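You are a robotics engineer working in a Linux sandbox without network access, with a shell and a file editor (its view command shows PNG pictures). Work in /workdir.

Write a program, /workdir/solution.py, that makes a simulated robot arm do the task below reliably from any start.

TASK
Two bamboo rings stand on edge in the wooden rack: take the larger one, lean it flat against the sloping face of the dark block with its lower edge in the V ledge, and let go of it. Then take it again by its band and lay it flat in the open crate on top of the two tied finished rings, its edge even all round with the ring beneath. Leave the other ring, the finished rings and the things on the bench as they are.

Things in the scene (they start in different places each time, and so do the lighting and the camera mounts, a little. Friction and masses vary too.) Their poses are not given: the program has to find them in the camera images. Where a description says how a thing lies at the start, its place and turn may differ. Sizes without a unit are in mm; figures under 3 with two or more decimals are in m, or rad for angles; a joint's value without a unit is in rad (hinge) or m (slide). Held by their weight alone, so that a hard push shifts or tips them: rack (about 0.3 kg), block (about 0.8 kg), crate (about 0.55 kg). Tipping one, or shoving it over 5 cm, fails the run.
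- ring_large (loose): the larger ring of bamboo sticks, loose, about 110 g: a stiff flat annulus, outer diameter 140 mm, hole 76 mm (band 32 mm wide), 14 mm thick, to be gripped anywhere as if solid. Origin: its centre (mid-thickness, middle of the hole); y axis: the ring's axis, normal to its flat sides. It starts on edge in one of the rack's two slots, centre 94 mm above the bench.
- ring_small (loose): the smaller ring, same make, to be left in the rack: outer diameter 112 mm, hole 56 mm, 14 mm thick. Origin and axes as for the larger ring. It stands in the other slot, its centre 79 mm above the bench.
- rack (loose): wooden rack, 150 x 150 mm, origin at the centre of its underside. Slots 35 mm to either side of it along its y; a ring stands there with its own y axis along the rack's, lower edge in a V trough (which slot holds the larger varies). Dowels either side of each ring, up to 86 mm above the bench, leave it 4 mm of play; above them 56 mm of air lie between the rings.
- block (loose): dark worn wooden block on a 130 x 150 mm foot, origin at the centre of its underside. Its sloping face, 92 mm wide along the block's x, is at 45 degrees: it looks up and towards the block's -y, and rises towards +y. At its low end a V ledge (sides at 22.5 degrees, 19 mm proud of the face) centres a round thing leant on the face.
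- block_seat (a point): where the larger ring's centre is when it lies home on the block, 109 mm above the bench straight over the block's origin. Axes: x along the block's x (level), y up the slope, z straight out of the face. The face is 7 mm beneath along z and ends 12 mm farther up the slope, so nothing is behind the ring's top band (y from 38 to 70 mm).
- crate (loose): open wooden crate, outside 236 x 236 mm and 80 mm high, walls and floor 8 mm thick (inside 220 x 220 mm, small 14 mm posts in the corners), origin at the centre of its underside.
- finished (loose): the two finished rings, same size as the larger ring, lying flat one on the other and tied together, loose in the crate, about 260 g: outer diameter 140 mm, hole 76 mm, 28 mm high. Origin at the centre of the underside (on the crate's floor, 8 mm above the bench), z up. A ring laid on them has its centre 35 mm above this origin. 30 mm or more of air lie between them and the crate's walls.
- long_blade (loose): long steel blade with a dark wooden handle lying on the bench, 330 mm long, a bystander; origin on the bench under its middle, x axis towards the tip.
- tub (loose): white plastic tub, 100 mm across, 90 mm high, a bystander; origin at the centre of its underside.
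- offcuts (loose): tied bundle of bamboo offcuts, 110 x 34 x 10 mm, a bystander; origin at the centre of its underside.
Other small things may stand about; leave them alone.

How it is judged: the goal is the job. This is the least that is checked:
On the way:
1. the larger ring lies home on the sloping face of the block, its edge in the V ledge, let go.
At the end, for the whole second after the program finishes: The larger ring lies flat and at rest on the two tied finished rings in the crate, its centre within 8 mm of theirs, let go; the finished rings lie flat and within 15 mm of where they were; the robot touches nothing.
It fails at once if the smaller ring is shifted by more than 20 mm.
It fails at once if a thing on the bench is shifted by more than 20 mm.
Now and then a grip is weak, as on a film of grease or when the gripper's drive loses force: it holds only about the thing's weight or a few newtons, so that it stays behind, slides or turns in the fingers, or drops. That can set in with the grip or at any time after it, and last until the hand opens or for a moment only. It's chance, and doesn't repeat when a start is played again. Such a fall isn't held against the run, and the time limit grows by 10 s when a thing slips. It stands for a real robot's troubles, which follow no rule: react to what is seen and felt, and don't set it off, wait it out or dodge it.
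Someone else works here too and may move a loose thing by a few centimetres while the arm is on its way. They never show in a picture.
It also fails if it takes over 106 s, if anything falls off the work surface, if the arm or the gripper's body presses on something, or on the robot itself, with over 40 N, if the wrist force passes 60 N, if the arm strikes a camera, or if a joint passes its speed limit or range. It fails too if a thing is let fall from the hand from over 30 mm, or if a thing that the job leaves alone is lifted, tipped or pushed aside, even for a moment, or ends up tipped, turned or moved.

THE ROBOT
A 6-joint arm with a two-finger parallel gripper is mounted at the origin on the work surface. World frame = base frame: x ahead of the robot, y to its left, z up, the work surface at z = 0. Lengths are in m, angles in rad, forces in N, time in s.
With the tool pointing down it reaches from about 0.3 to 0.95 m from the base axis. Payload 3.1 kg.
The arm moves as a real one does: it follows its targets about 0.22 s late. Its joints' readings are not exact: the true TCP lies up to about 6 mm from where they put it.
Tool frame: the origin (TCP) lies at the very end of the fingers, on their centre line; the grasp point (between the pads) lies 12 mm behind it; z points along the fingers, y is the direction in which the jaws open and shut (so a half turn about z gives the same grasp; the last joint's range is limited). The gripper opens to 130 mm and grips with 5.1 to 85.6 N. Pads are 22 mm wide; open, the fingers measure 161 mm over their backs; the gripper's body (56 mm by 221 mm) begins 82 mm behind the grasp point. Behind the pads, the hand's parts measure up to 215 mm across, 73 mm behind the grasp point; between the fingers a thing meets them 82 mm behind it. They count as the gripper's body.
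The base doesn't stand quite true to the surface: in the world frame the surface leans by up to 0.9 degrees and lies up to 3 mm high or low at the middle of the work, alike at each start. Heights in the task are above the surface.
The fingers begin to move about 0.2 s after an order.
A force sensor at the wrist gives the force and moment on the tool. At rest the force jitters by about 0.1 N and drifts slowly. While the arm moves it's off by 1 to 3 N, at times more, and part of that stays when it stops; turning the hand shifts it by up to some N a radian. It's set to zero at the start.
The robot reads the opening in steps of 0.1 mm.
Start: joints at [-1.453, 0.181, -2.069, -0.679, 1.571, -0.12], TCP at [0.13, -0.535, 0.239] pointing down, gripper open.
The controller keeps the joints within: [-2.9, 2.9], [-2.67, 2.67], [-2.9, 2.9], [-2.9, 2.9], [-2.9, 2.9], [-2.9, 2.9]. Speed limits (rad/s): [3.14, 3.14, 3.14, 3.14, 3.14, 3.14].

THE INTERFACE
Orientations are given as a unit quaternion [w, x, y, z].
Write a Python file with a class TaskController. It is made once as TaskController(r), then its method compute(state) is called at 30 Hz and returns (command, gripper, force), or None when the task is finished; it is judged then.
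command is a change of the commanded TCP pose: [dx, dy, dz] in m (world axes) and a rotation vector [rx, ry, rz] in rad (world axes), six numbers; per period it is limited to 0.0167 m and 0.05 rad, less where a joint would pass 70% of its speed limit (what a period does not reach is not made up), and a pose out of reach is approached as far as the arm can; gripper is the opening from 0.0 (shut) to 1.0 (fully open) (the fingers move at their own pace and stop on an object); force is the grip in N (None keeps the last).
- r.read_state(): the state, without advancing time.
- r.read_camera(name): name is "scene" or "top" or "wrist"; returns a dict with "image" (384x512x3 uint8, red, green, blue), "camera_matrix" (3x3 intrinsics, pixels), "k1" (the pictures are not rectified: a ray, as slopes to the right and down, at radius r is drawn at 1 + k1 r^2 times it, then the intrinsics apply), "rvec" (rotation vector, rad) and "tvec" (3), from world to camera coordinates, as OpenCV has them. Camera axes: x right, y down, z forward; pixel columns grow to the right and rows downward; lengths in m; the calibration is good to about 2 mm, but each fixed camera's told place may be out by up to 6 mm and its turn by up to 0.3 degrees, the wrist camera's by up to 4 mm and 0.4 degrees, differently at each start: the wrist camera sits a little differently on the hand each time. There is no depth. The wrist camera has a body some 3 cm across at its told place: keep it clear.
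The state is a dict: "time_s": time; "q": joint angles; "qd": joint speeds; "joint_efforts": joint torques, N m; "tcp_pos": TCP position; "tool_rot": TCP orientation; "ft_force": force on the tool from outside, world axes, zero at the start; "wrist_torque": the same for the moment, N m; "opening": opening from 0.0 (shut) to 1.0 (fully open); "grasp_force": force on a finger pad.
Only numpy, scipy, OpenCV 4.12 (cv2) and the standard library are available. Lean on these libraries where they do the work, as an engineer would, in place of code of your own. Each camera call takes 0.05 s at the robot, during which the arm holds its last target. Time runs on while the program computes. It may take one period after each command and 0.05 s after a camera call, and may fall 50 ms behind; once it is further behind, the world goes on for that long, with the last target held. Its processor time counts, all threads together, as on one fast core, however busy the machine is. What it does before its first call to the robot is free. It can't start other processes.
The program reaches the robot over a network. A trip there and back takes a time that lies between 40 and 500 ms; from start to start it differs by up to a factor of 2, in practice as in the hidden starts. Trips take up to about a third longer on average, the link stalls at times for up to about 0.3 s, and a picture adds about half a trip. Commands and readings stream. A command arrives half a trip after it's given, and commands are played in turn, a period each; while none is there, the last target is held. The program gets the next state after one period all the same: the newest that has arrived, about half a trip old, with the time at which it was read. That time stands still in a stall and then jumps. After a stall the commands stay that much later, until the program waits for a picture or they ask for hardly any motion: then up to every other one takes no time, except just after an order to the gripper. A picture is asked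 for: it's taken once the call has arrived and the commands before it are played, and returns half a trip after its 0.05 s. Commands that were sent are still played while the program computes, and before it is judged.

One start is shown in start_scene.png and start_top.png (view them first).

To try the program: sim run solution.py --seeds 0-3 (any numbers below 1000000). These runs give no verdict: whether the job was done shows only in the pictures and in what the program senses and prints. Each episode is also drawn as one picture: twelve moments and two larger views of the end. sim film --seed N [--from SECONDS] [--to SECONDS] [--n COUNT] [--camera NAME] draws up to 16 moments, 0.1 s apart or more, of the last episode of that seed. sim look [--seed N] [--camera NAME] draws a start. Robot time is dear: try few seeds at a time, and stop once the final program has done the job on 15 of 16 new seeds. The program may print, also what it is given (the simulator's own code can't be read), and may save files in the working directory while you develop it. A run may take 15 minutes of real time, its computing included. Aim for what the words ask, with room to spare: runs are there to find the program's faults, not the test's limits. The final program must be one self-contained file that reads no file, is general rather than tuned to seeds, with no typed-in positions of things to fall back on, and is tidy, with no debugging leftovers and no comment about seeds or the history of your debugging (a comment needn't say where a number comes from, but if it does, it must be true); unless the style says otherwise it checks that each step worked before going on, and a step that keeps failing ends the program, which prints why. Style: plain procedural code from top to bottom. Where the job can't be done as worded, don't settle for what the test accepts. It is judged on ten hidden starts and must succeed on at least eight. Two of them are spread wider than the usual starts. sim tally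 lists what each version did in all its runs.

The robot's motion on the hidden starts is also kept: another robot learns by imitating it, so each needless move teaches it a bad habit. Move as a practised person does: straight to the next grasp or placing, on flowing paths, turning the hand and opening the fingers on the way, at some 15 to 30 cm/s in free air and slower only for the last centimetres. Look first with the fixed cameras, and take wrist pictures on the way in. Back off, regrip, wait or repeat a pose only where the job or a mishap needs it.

View /workdir/start_scene.png

View /workdir/start_top.png

```bash
cd /workdir; ls -la; sim --help; sim run --help; sim look --help; sim film --help; nproc; python3 -c "import scipy,numpy,cv2,sys;print(scipy.__version__,numpy.__version__,cv2.__version__,sys.version)"; pip list 2>/dev/null
```

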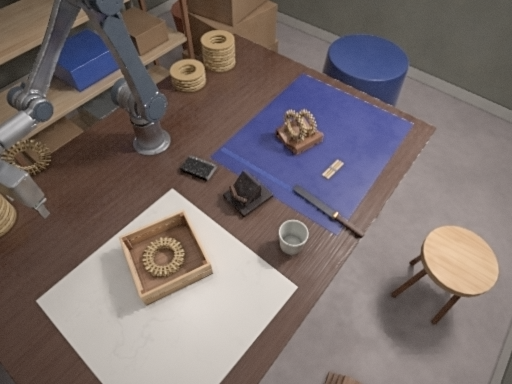

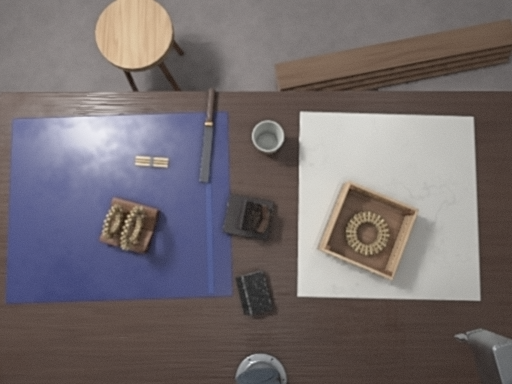

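```text
total 528
drwxr-xr-x  3 agent agent   4096 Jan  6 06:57 .
drwxr-xr-x 23 root  root    4096 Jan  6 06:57 ..
drwxr-xr-x  2 agent agent   4096 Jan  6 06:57 pics
-rw-r--r--  1 agent agent 272946 Jan  1  1970 start_scene.png
-rw-r--r--  1 agent agent 251186 Jan  1  1970 start_top.png
usage: sim [-h] {run,look,film,tally} ...

positional arguments:
  {run,look,film,tally}

options:
  -h, --help            show this help message and exit
usage: sim run [-h] [--seeds SEEDS] [--film] program

positional arguments:
  program

options:
  -h, --help     show this help message and exit
  --seeds SEEDS
  --film
usage: sim look [-h] [--seed SEED] [--camera CAMERA]

options:
  -h, --help       show this help message and exit
  --seed SEED
  --camera CAMERA
usage: sim film [-h] [--seed SEED] [--from START] [--to STOP] [--n N]
                [--camera CAMERA]

options:
  -h, --help       show this help message and exit
  --seed SEED
  --from START
  --to STOP
  --n N
  --camera CAMERA
4
1.16.1 2.3.5 4.12.0 3.13.15 (main, Aug  5 2026, 12:25:43) [GCC 15.3.0]
```

```bash
cd /workdir; mkdir -p data dev; cat > dev/cap.py <<'E'
import numpy as np, pickle, time, os, hashlib
class TaskController:
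    def __init__(s,r):
        s.r=r
    def compute(s,state):
        d={n:s.r.read_camera(n) for n in ("top","scene","wrist")}
        d["state"]=state
        h=hashlib.md5(d["top"]["image"].tobytes()).hexdigest()[:6]
        pickle.dump(d,open(f"/workdir/data/cap_{h}.pkl","wb"))
        print(h,state, s.r.read_state()["time_s"])
        for n in ("top","scene","wrist"): print(n,{k:np.round(v,4).tolist() for k,v in d[n].items() if k!="image"})
        return None
E
time sim run dev/cap.py --seeds 0-3; ls pics data; sim tally
```

```text
seed 0: ran (3.02 s)
  peaks (forces smoothed over 0.04 s; joint_speed as a share of its limit): {'wrist_N': 0.02, 'joint_speed': 0.0}
  printed:
    5182eb {'time_s': 0.0, 'q': array([-1.45458614,  0.18481938, -2.069388  , -0.6768285 ,  1.56853968,
           -0.12008169]), 'qd': array([ 1.95557799e-03, -1.16082765e-03, -3.52125171e-03, -1.31863907e-03,
           -2.99091571e-03, -4.37601280e-05]), 'joint_efforts': array([ 9.71785366e-02, -2.17651732e+01,  1.85330665e+01, -4.49308646e+00,
           -1.47649351e-02,  2.63446982e-02]), 'tcp_pos': array([ 0.12816323, -0.53412244,  0.23580375]), 'tool_rot': array([-0.00153549,  0.78552258, -0.61882322, -0.00312215]), 'ft_force': array([0., 0., 0.]), 'wrist_torque': array([-3.95879187e-05, -5.57014664e-04,  3.36943963e-04]), 'grasp_force': 0.0, 'opening': 1.000230096640589} 1.5417
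    top {'camera_matrix': [[371.4931, 0.0, 257.8714], [0.0, 371.4931, 192.0244], [0.0, 0.0, 1.0]], 'k1': -0.0117, 'rvec': [2.1658, -2.1813, 0.1109], 'tvec': [0.0149, 0.593, 1.1755]}
    scene {'camera_matrix': [[347.4132, 0.0, 257.4908], [0.0, 347.4132, 191.856], [0.0, 0.0, 1.0]], 'k1': -0.0502, 'rvec': [2.4429, 0.7992, -0.2495], 'tvec': [-0.477, -0.2145, 1.5308]}
    wrist {'camera_matrix': [[420.1742, 0.0, 258.5175], [0.0, 420.1742, 196.0703], [0.0, 0.0, 1.0]], 'k1': -0.0866, 'rvec': [-0.3639, 3.0537, 0.4346], 'tvec': [-0.0024, 0.4914, 0.5729]}
seed 1: ran (3.34 s)
  peaks (forces smoothed over 0.04 s; joint_speed as a share of its limit): {'wrist_N': 0.02, 'joint_speed': 0.0}
  printed:
    a8d70c {'time_s': 0.0, 'q': array([-1.45458476,  0.18482064, -2.06938993, -0.67682987,  1.56854007,
           -0.12007803]), 'qd': array([-0.00067848,  0.000696  , -0.00295945,  0.00010813,  0.00433884,
            0.00327981]), 'joint_efforts': array([  0.11144824, -21.85146204,  18.56563495,  -4.48331415,
             0.05795032,   0.06130158]), 'tcp_pos': array([ 0.12816399, -0.53412169,  0.23580243]), 'tool_rot': array([-0.00153626,  0.78552187, -0.61882411, -0.00312266]), 'ft_force': array([0., 0., 0.]), 'wrist_torque': array([0.00645612, 0.00430383, 0.00243274]), 'grasp_force': 0.0, 'opening': 1.000230096640589} 1.8333
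    top {'camera_matrix': [[371.4931, 0.0, 257.8714], [0.0, 371.4931, 192.0244], [0.0, 0.0, 1.0]], 'k1': -0.0117, 'rvec': [2.1454, -2.1896, 0.1165], 'tvec': [0.0357, 0.5866, 1.194]}
    scene {'camera_matrix': [[347.4132, 0.0, 257.4908], [0.0, 347.4132, 191.856], [0.0, 0.0, 1.0]], 'k1': -0.0502, 'rvec': [2.4181, 0.7726, -0.2488], 'tvec': [-0.486, -0.2013, 1.5131]}
    wrist {'camera_matrix': [[420.1742, 0.0, 258.5175], [0.0, 420.1742, 196.0703], [0.0, 0.0, 1.0]], 'k1': -0.0866, 'rvec': [-0.3639, 3.0537, 0.4346], 'tvec': [-0.0024, 0.4914, 0.5729]}
seed 2: ran (2.82 s)
  peaks (forces smoothed over 0.04 s; joint_speed as a share of its limit): {'wrist_N': 0.02, 'joint_speed': 0.0}
  printed:
    7b7e92 {'time_s': 0.0, 'q': array([-1.45458289,  0.18482069, -2.06938904, -0.67682863,  1.56853857,
           -0.12007692]), 'qd': array([-0.00115348, -0.00168219,  0.00271548,  0.00164098,  0.00249317,
           -0.00284458]), 'joint_efforts': array([ 9.74149292e-02, -2.19094663e+01,  1.85304950e+01, -4.49439827e+00,
           -8.79403751e-03, -4.73771377e-02]), 'tcp_pos': array([ 0.12816464, -0.5341216 ,  0.23580258]), 'tool_rot': array([-0.00153587,  0.7855221 , -0.61882381, -0.00312334]), 'ft_force': array([0., 0., 0.]), 'wrist_torque': array([-9.91087161e-05,  9.37932704e-04,  7.07288911e-04]), 'grasp_force': 0.0, 'opening': 1.000230096640589} 1.3667
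    top {'camera_matrix': [[371.4931, 0.0, 257.8714], [0.0, 371.4931, 192.0244], [0.0, 0.0, 1.0]], 'k1': -0.0117, 'rvec': [2.1973, -2.1673, 0.141], 'tvec': [0.0018, 0.594, 1.2028]}
    scene {'camera_matrix': [[347.4132, 0.0, 257.4908], [0.0, 347.4132, 191.856], [0.0, 0.0, 1.0]], 'k1': -0.0502, 'rvec': [2.451, 0.7969, -0.2671], 'tvec': [-0.4784, -0.2297, 1.5263]}
    wrist {'camera_matrix': [[420.1742, 0.0, 258.5175], [0.0, 420.1742, 196.0703], [0.0, 0.0, 1.0]], 'k1': -0.0866, 'rvec': [-0.3639, 3.0537, 0.4346], 'tvec': [-0.0024, 0.4914, 0.5729]}
seed 3: ran (3.29 s)
  peaks (forces smoothed over 0.04 s; joint_speed as a share of its limit): {'wrist_N': 0.02, 'joint_speed': 0.0}
  printed:
    f04a5b {'time_s': 0.0, 'q': array([-1.45458424,  0.18482044, -2.06939043, -0.67682878,  1.56854194,
           -0.12007876]), 'qd': array([-0.00178078,  0.0019277 ,  0.00071009,  0.00239921, -0.00056733,
           -0.00195008]), 'joint_efforts': array([ 4.23396668e-02, -2.20069194e+01,  1.85156703e+01, -4.42057332e+00,
            2.22578856e-02, -9.41329824e-03]), 'tcp_pos': array([ 0.12816467, -0.53412107,  0.23580211]), 'tool_rot': array([-0.00153741,  0.78552226, -0.61882362, -0.00312249]), 'ft_force': array([0., 0., 0.]), 'wrist_torque': array([-0.00508254,  0.00079607,  0.00387455]), 'grasp_force': 0.0, 'opening': 1.000230096640589} 1.7833
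    top {'camera_matrix': [[371.4931, 0.0, 257.8714], [0.0, 371.4931, 192.0244], [0.0, 0.0, 1.0]], 'k1': -0.0117, 'rvec': [2.2063, -2.1559, 0.0708], 'tvec': [0.024, 0.5727, 1.2166]}
    scene {'camera_matrix': [[347.4132, 0.0, 257.4908], [0.0, 347.4132, 191.856], [0.0, 0.0, 1.0]], 'k1': -0.0502, 'rvec': [2.4413, 0.8045, -0.2565], 'tvec': [-0.4764, -0.2369, 1.5334]}
    wrist {'camera_matrix': [[420.1742, 0.0, 258.5175], [0.0, 420.1742, 196.0703], [0.0, 0.0, 1.0]], 'k1': -0.0866, 'rvec': [-0.3639, 3.0537, 0.4346], 'tvec': [-0.0024, 0.4914, 0.5729]}
4 run
data:
cap_5182eb.pkl
cap_7b7e92.pkl
cap_a8d70c.pkl
cap_f04a5b.pkl

pics:
version 1, dev/cap.py: 4 runs, on seeds 0-3; peak wrist force 0 N, highest fall 0 mm, largest shift of a thing to be left alone 0 mm
The program as it stands hasn't run.

real	0m5.915s
user	0m0.033s
sys	0m0.000s
```

```bash
cd /workdir; sim look --seed 5; sim look --seed 5 --camera wrist; ls pics; cat > dev/mont.py <<'E'
import pickle,glob,cv2,numpy as np
fs=sorted(glob.glob('data/cap_*.pkl'))
rows=[]
for f in fs[:4]:
    d=pickle.load(open(f,'rb'))
    rows.append(np.hstack([d[n]['image'] for n in('top','scene','wrist')]))
    for n in('top','scene','wrist'):
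        R=cv2.Rodrigues(np.array(d[n]['rvec']))[0]; print(n,-R.T@d[n]['tvec'],R[2])
cv2.imwrite('m.png',np.vstack(rows)[...,::-1])
from scipy.spatial.transform import Rotation as Ro
s=d['state'];Rt=Ro.from_quat(s['tool_rot'],scalar_first=True).as_matrix()
print(Rt, Rt.T@(-R.T@d['wrist']['tvec']-s['tcp_pos']), Rt.T@R.T)
E
python3 dev/mont.py
```

View /workdir/m.png

```text
picture: /workdir/pics/look_1.png
picture: /workdir/pics/look_2.png
look_1.png
look_2.png
top [0.47593604 0.01645078 1.2275721 ] [ 0.09727977 -0.00481854 -0.99524541]
scene [ 0.9991671  -0.54510681  1.14945803] [-0.33304494  0.44664285 -0.8304163 ]
wrist [ 0.14733992 -0.61443278  0.41288798] [-0.06790602  0.27089074 -0.96021194]
top [0.46895195 0.04323868 1.25614275] [ 0.10137916 -0.0269857  -0.99448179]
scene [ 1.01780015 -0.53759453  1.13419635] [-0.34148696  0.43608317 -0.83259722]
wrist [ 0.14734312 -0.61442998  0.41289054] [-0.06790598  0.27089071 -0.96021196]
top [0.45765074 0.02674994 1.24935487] [ 0.10571334 -0.0025069  -0.99439349]
scene [ 1.00218353 -0.56885368  1.11267572] [-0.3380111   0.474116   -0.81299601]
wrist [ 0.14734127 -0.6144327   0.41288942] [-0.06790626  0.27089046 -0.96021201]
top [0.48302646 0.02723713 1.25479345] [ 0.07190995  0.0080367  -0.99737875]
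scene [ 1.01763377 -0.55441768  1.1364283 ] [-0.33840499  0.4435793  -0.82989124]
wrist [ 0.14734079 -0.61443229  0.41288908] [-0.06790628  0.27089015 -0.96021209]
[[ 0.23409516 -0.97220905 -0.0030028 ]
 [-0.97218985 -0.23410993  0.00627987]
 [-0.00680834  0.0014492  -0.99997577]] [ 0.08136112  0.00041509 -0.1776446 ] [[ 1.26884419e-03 -9.62093818e-01 -2.72715742e-01]
 [ 9.99998792e-01  9.75991826e-04  1.20948996e-03]
 [-8.97474481e-04 -2.72716947e-01  9.62093894e-01]]
```

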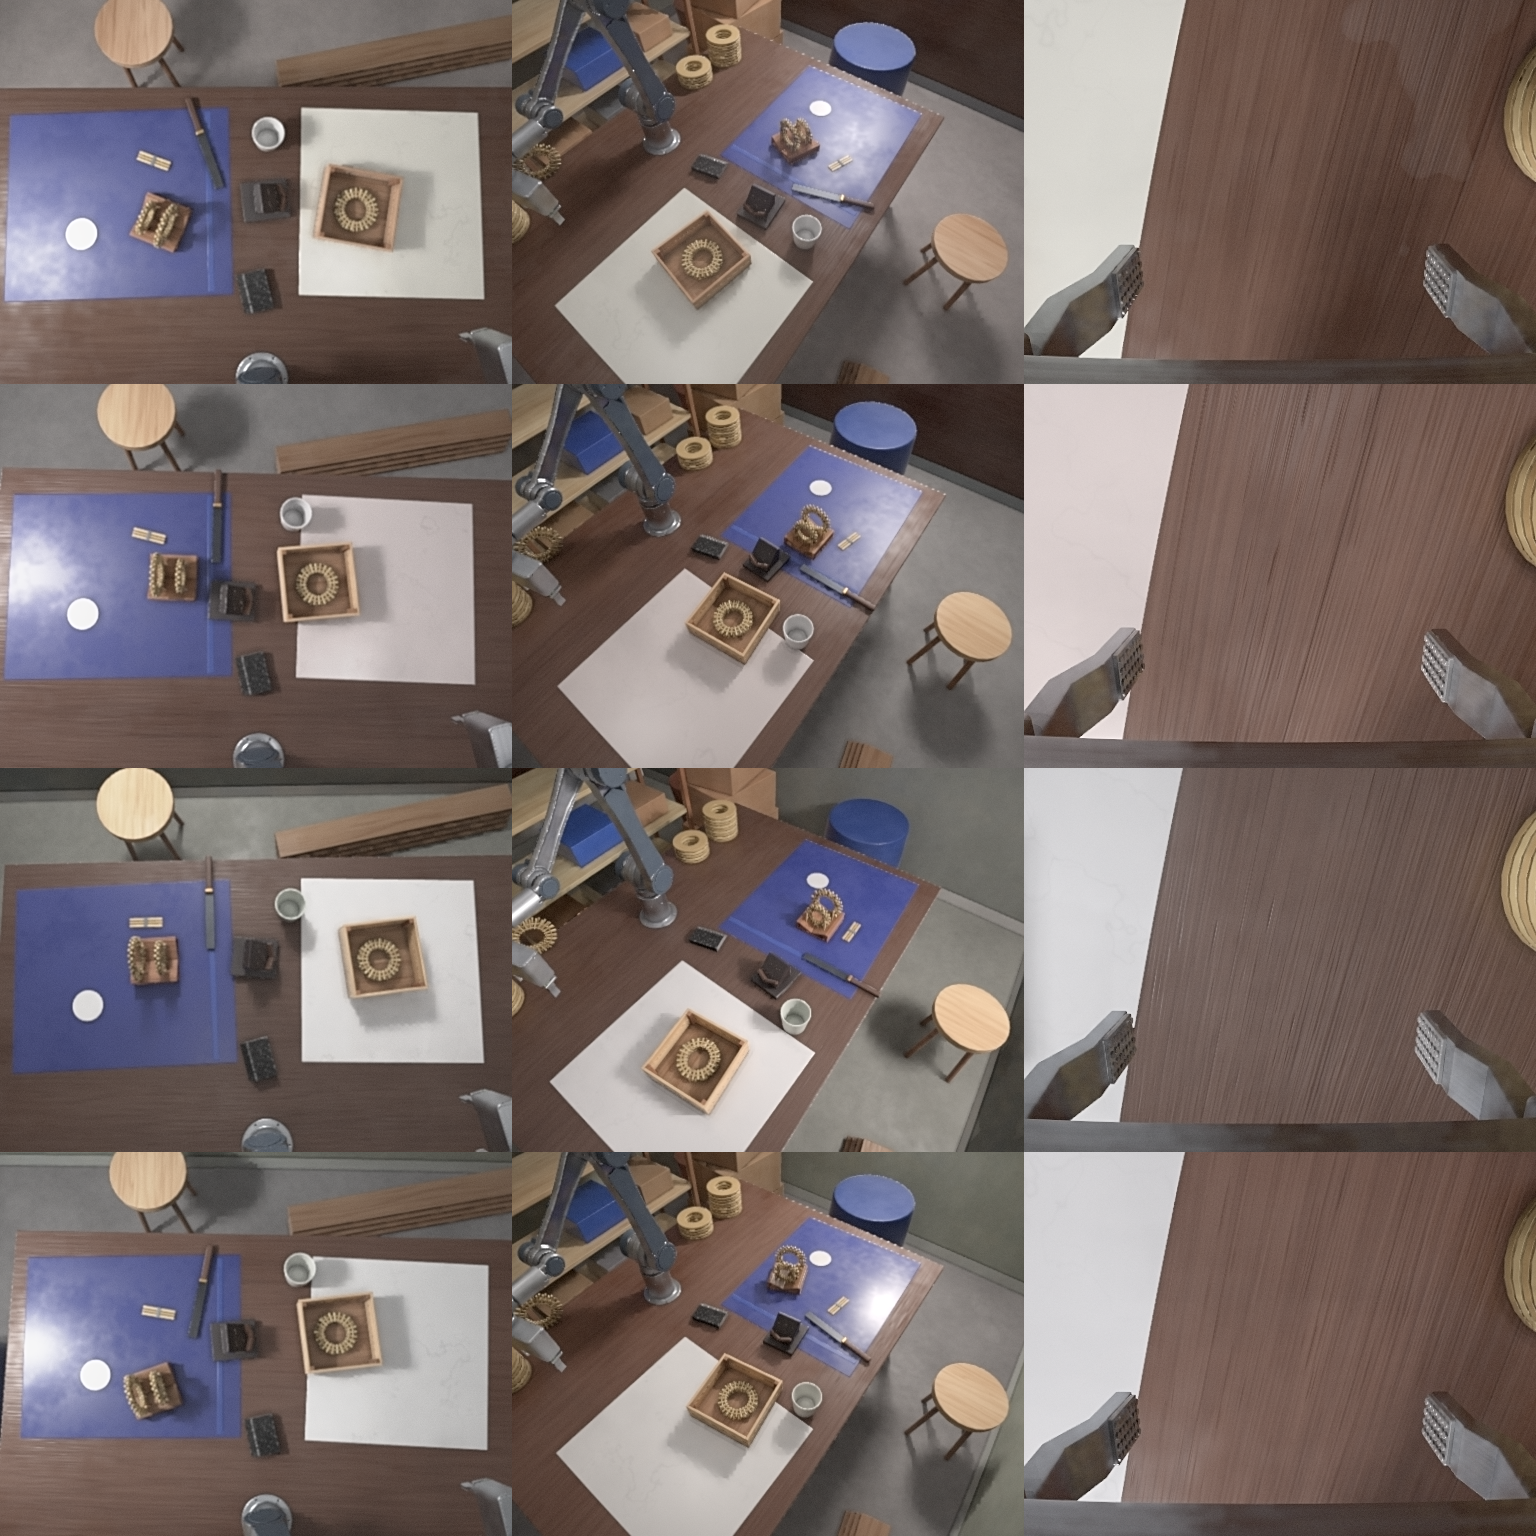

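```bash
cd /workdir; cat > dev/zoom.py <<'E'
import pickle,glob,cv2,numpy as np
fs=sorted(glob.glob('data/cap_*.pkl'))
P={'5182eb':[(163,222),(265,200),(795,140),(762,205)],'7b7e92':[(172,578),(235,602),(810,533),(766,558)],'a8d70c':[(153,960),(255,960),(820,917),(775,975)],'f04a5b':[(153,1390),(235,1340),(788,1275),(785,1333)]}
m=cv2.imread('m.png')
rows=[np.hstack([cv2.resize(m[y-40:y+40,x-40:x+40],None,fx=5,fy=5,interpolation=cv2.INTER_CUBIC) for x,y in v]) for v in P.values()]
o=np.vstack(rows); o=(255*(o/255.)**0.7).astype('uint8')
cv2.imwrite('z.png',o)
E
python3 dev/zoom.py
```

View /workdir/z.png

View /workdir/pics/look_1.png

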